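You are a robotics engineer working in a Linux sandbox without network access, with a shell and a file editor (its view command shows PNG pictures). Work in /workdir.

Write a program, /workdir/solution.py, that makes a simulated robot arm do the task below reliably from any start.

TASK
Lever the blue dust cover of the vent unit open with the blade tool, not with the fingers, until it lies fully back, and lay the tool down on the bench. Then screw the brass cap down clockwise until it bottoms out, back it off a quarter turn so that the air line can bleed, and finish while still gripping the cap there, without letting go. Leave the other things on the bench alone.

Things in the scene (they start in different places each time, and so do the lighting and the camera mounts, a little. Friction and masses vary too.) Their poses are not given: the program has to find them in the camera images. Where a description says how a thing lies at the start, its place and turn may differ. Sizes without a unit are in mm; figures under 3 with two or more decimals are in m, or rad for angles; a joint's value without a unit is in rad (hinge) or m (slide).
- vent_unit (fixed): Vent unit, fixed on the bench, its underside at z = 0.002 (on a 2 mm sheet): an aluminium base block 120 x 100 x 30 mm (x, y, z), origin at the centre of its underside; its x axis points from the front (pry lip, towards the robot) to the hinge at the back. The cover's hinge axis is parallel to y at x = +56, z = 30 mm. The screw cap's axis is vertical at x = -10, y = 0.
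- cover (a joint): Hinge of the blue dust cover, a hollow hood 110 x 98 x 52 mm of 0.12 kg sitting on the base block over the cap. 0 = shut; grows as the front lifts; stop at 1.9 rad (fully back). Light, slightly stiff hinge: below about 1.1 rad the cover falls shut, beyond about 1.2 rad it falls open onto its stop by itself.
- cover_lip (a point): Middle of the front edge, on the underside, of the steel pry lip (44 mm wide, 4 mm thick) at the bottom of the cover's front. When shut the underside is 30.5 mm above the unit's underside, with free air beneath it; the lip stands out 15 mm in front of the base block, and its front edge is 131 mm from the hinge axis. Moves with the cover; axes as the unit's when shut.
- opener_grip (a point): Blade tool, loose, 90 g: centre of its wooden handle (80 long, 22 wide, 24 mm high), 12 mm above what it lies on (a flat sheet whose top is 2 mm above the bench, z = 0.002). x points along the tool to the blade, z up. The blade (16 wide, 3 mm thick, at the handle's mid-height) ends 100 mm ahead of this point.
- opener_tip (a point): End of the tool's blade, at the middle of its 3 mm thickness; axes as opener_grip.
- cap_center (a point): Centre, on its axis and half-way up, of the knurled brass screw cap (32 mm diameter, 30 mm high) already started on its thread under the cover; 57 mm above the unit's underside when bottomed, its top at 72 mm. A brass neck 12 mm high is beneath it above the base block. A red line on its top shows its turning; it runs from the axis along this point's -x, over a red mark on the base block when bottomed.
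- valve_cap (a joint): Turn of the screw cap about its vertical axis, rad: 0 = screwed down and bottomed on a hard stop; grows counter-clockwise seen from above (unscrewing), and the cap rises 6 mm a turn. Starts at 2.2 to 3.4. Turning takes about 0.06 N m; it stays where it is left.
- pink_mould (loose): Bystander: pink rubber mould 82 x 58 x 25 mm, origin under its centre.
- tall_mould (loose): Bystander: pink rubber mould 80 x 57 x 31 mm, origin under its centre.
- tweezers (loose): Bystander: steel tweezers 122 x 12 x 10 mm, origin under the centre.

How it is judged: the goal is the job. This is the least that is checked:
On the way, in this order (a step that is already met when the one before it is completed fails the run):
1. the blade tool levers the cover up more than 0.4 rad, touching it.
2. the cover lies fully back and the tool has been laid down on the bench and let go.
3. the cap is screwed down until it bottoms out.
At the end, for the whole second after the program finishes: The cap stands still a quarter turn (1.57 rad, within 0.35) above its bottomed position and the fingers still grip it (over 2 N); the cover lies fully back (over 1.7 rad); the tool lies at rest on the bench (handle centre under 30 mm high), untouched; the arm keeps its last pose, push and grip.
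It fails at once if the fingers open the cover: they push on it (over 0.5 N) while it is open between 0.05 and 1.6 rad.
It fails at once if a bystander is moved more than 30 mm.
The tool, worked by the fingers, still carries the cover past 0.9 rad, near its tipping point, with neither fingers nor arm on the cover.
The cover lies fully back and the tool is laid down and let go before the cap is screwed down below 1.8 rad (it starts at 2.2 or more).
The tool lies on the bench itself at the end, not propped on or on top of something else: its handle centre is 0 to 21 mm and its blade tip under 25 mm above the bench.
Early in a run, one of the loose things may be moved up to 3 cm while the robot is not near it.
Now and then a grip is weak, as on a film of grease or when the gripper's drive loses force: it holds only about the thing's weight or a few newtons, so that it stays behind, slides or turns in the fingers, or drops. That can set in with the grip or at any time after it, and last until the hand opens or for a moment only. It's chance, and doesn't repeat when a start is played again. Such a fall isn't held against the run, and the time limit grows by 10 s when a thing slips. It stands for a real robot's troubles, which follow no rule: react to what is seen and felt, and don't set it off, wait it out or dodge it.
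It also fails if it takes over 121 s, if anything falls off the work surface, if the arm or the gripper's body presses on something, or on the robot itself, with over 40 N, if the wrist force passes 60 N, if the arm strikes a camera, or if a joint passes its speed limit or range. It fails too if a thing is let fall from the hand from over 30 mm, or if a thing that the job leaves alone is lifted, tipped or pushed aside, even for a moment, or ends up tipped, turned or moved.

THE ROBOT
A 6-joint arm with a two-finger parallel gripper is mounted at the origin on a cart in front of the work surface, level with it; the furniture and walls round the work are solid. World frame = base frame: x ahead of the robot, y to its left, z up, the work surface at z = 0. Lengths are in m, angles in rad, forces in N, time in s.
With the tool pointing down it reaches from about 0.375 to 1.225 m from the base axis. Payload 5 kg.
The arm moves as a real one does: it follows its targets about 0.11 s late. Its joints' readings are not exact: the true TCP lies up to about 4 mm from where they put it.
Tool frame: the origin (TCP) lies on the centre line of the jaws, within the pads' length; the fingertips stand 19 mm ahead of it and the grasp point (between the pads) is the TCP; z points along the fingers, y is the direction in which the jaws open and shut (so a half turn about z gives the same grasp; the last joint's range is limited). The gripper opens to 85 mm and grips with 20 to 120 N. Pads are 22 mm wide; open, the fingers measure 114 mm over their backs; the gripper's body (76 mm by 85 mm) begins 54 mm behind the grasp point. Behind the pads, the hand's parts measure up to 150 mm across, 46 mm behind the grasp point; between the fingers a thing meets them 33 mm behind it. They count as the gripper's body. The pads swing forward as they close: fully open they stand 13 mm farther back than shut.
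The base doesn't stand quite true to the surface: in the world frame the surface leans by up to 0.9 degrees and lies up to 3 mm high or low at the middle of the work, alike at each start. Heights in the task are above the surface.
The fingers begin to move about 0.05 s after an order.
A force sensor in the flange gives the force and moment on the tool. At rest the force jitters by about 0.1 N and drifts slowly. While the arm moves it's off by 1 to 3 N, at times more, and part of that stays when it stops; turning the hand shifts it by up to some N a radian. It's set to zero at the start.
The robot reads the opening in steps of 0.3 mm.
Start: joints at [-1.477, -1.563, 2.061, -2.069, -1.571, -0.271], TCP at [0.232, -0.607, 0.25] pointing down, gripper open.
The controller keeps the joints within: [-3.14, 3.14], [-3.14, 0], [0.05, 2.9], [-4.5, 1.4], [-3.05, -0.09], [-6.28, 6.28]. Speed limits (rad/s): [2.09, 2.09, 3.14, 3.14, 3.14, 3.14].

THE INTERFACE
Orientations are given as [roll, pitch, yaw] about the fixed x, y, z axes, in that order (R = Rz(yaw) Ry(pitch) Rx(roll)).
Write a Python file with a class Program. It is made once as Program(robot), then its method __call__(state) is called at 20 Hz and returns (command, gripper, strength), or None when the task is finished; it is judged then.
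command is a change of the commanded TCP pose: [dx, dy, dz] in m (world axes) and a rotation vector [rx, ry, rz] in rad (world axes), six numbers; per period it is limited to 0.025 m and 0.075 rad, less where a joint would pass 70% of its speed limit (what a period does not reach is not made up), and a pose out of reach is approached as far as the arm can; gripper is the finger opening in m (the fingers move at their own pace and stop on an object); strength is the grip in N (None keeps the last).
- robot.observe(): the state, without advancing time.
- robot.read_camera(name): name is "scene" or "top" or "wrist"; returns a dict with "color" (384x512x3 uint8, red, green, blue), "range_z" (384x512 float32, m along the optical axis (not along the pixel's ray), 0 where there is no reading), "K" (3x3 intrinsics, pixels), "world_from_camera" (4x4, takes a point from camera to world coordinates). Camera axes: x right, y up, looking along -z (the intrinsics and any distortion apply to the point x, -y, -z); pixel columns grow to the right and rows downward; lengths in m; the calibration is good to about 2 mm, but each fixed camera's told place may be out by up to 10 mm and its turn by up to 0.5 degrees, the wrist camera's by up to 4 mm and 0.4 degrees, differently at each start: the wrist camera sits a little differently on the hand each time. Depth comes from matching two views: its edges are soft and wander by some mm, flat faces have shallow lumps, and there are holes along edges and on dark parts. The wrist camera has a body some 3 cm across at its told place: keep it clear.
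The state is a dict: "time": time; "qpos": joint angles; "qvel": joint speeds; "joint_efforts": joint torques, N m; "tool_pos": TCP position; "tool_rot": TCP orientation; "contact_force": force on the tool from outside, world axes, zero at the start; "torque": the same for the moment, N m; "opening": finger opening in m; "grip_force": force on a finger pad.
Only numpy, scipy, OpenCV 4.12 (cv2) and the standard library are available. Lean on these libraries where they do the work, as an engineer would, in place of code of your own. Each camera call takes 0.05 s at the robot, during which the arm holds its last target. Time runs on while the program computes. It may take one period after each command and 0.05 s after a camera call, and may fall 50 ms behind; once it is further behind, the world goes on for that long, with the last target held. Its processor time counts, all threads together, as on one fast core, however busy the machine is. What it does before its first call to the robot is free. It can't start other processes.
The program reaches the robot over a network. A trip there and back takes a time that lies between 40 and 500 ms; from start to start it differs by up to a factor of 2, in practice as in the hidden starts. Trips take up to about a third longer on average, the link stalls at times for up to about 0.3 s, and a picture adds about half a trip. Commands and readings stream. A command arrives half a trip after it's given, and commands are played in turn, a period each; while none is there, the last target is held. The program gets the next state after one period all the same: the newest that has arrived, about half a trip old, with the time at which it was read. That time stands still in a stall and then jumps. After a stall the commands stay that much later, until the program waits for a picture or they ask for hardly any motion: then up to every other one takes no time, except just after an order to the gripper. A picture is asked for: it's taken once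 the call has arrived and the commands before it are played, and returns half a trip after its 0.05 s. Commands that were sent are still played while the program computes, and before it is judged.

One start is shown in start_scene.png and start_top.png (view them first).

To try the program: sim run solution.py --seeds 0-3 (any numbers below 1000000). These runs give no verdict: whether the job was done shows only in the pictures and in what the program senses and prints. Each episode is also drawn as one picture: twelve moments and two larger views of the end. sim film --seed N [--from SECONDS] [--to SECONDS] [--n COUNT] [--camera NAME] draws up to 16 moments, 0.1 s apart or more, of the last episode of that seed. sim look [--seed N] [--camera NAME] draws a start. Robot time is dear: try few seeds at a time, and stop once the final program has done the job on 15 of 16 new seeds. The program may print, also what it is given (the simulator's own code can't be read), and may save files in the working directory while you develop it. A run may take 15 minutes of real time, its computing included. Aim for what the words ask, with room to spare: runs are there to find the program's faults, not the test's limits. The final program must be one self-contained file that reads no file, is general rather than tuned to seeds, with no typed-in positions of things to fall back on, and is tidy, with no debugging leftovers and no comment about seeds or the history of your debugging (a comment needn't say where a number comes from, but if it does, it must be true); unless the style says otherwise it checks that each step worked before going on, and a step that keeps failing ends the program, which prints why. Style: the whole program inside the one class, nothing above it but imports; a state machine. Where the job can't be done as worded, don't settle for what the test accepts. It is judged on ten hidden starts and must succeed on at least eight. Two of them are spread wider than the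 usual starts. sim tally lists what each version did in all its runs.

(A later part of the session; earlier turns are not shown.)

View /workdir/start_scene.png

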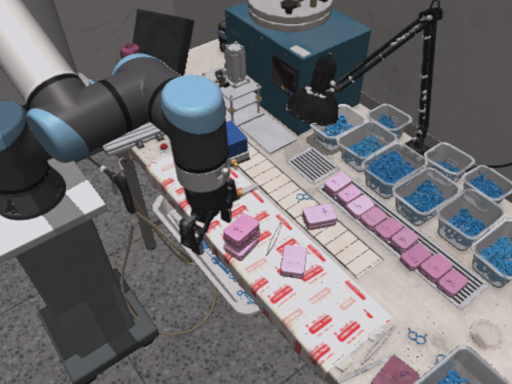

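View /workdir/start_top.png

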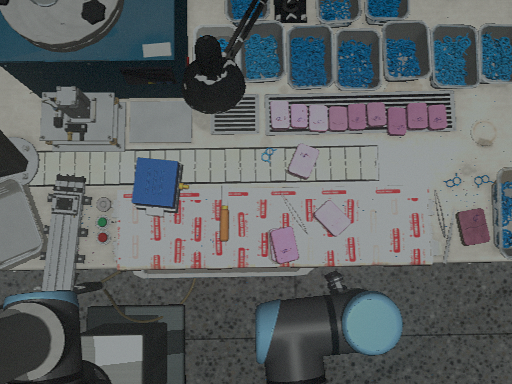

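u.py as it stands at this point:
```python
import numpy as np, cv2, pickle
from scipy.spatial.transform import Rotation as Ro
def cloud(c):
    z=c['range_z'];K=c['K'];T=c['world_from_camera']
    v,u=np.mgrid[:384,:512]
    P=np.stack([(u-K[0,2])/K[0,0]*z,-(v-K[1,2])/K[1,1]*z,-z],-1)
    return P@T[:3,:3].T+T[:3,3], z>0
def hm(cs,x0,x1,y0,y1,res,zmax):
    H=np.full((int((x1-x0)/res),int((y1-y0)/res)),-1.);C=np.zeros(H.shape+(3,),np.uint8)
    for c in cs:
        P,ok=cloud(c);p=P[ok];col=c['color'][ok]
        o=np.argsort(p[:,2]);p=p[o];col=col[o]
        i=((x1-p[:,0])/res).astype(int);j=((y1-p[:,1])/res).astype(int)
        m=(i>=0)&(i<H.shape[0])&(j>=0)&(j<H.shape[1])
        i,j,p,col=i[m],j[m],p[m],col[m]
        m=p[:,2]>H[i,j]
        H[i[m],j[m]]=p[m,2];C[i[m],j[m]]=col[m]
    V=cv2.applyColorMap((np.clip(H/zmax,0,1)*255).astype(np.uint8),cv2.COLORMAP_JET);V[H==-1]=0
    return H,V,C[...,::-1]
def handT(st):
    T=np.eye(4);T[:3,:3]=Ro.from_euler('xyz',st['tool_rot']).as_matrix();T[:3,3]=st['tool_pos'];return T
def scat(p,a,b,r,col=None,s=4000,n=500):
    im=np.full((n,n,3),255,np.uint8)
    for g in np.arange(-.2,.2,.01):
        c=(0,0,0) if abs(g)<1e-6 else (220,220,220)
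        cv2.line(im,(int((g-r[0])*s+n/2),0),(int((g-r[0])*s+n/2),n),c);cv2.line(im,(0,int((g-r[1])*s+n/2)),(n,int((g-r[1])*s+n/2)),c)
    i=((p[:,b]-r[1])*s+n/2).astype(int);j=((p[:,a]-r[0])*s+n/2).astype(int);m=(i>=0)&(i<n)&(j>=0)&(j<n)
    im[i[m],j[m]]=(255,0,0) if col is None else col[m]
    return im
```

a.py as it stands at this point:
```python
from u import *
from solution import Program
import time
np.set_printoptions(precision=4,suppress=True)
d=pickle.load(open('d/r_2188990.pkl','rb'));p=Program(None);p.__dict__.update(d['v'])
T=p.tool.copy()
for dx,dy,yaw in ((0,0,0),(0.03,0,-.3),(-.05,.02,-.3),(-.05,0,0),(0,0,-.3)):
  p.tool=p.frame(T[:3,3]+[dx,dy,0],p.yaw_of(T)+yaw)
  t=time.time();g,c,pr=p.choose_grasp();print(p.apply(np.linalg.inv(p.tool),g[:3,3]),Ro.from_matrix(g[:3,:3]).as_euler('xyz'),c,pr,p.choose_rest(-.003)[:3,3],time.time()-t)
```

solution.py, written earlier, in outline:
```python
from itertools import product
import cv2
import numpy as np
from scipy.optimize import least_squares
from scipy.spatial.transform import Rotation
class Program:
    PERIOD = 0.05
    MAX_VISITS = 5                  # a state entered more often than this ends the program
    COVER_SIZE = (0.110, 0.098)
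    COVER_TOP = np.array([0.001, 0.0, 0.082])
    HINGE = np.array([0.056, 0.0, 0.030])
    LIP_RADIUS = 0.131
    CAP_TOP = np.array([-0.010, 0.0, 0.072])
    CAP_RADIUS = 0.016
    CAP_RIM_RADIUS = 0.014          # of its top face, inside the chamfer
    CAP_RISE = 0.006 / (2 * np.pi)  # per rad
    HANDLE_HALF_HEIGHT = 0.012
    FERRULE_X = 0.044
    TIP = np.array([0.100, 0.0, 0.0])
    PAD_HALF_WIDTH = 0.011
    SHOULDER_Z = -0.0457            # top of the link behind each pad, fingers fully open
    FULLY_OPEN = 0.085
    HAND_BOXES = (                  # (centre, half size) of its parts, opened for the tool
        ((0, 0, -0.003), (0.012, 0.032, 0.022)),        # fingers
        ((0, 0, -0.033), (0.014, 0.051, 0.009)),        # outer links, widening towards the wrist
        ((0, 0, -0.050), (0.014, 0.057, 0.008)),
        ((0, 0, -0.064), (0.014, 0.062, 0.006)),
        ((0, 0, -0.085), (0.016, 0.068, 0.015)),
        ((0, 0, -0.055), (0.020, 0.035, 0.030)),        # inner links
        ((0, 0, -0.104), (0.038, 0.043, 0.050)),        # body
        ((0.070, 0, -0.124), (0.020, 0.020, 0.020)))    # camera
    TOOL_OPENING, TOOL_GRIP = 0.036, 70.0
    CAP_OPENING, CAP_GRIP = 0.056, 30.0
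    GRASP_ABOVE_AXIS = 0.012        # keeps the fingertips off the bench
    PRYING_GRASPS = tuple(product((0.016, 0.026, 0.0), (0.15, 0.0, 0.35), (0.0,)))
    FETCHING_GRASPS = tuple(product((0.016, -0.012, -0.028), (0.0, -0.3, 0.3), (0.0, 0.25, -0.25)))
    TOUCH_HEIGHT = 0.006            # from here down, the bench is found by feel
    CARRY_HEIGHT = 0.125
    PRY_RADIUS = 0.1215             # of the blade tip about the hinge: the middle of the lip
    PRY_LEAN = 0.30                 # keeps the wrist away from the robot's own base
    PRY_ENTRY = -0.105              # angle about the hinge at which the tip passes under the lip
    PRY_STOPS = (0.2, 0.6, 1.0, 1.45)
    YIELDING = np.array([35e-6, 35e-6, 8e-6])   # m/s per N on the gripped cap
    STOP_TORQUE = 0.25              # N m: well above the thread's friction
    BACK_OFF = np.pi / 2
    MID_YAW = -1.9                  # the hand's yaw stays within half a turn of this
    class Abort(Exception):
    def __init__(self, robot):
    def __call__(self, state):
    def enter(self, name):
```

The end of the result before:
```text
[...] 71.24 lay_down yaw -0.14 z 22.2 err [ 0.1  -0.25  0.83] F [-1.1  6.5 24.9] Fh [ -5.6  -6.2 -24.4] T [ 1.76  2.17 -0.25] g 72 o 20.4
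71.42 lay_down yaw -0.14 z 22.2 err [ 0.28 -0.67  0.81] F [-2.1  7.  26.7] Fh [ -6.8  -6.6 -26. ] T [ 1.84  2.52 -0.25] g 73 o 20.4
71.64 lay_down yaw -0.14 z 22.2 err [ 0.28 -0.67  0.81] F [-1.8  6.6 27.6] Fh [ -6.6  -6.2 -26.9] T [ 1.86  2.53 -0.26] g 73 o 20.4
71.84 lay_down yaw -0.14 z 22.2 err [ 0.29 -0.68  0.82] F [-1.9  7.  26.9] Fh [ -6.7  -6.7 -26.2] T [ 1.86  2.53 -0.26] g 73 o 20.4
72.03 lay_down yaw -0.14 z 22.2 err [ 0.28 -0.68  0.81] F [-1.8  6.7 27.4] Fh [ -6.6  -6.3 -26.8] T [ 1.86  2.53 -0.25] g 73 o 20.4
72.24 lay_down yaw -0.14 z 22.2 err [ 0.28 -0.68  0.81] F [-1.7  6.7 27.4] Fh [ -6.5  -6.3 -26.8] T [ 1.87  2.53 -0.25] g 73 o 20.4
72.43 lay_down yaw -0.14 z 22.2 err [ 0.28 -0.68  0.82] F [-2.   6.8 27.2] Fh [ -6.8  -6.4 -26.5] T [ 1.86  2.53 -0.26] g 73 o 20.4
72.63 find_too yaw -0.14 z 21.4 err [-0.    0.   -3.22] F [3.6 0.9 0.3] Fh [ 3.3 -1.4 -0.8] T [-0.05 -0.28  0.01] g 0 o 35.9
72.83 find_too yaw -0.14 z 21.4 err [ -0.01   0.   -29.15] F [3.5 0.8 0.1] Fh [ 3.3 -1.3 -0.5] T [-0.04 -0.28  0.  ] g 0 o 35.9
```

```bash
cd /workdir; cat > a.py <<'E'
from u import *
from solution import Program
import glob
class R:
    def read_camera(s,n): return s.c
for f in sorted(glob.glob('d/r_*.pkl')):
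  d=pickle.load(open(f,'rb'));r=R();p=Program(r);p.__dict__.update(d['v']);out=[f[4:11]];seen=set()
  for s,n,t,c in d['shots']:
    if s in seen: continue
    seen.add(s);r.c=c
    pc=lambda m:' '.join('%d-%d'%tuple(np.percentile(v['hsv'][m][:,i],[3,97])) for i in range(3)) if m.any() else '-'
    if s=='survey':
      v=p.picture('top');h=v['points'][...,2];b=p.blobs(p.is_wood(v)&(h>-.02)&(h<.12),10);out+=['top',[int(x.sum()) for x in b][:4]]
    if s=='find_tool':
      v=p.picture();T=p.see_tool(v,p.is_scenery(v));L=cv2.transform(v['points'],np.linalg.inv(T)[:3]);c0=(abs(L[...,1])<.005)&(L[...,2]>0)&(L[...,2]<.02)
      out+=['| wood',pc(c0&(abs(L[...,0])<.03)),'| fer',pc(c0&(abs(L[...,0]-.044)<.002))]
    if s=='measure_unit':
      v=p.picture();L=cv2.transform(v['points'],np.linalg.inv(p.unit)[:3]);out+=['| blue',pc((abs(L[...,0])<.045)&(abs(L[...,1])<.04)&(L[...,2]>.07))]
    if s=='find_cap':
      v=p.picture();cap=p.see_cap(v);m=np.linalg.norm(v['points']-cap,axis=2)<.012;out+=['| cap',pc(m&(v['hsv'][...,0]>14)&(v['hsv'][...,0]<100)),'red',int((m&p.is_red(v)).sum())]
  print(*out)
E
python3 a.py
```

```text
2184395 top [268] | blue 80-130 13-172 17-109 | wood 14-15 137-143 109-132 | fer 19-20 145-149 116-174 | cap 23-30 123-139 187-190 red 106
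2187232 top [256] | blue 90-120 11-170 25-168 | wood 13-15 116-128 64-70 | fer 20-21 131-144 86-204 | cap 20-21 127-136 85-89 red 122
2187304 top [266] | blue 75-130 11-172 18-182 | wood 13-15 134-146 73-134 | fer 20-21 144-150 108-135 | cap 20-23 143-150 106-189 red 100
2187563 top [272] | blue 60-135 10-171 19-129 | wood 12-13 109-129 90-146 | fer 19-20 132-140 133-168 | cap 19-20 116-129 98-103 red 115
2188990 top [256] | blue 0-135 11-171 19-127 | wood 12-14 116-124 115-130 | fer 20-20 114-131 127-165
2189567 top [261] | blue 90-120 15-175 16-111 | wood 14-15 133-138 108-132 | fer 21-27 129-143 112-141 | cap 21-22 137-143 93-100 red 122
2189618 top [265] | blue 0-150 0-169 17-137 | wood 12-14 136-150 70-154 | fer 19-24 140-155 132-178 | cap 19-20 144-153 92-123 red 113
2189755 top [270] | blue 90-130 13-172 18-149 | wood 12-15 120-140 50-103 | fer 20-22 135-143 85-102 | cap 20-22 129-142 71-76 red 119
2192375 top [265] | blue 0-150 0-169 17-137 | wood 12-14 136-150 70-155 | fer 19-25 140-156 132-178 | cap 19-20 144-153 92-123 red 113
2194354 top [256] | blue 0-135 11-171 19-127 | wood 12-14 117-124 115-131 | fer 19-20 114-130 127-165 | cap 19-20 92-110 94-99 red 121
2195138 top [267] | blue 98-120 21-173 21-149 | wood 13-14 127-135 83-87 | fer 19-27 121-143 158-191 | cap 19-20 136-142 111-117 red 124
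2195487 top [261] | blue 90-135 9-170 21-133 | wood 12-14 131-144 70-123 | fer 19-20 149-153 124-184 | cap 19-20 143-153 94-162 red 111
2195603 top [284] | blue 108-109 38-169 33-130 | wood 13-14 137-142 124-141 | fer 19-20 141-149 104-169 | cap 19-20 144-149 158-167 red 116
```

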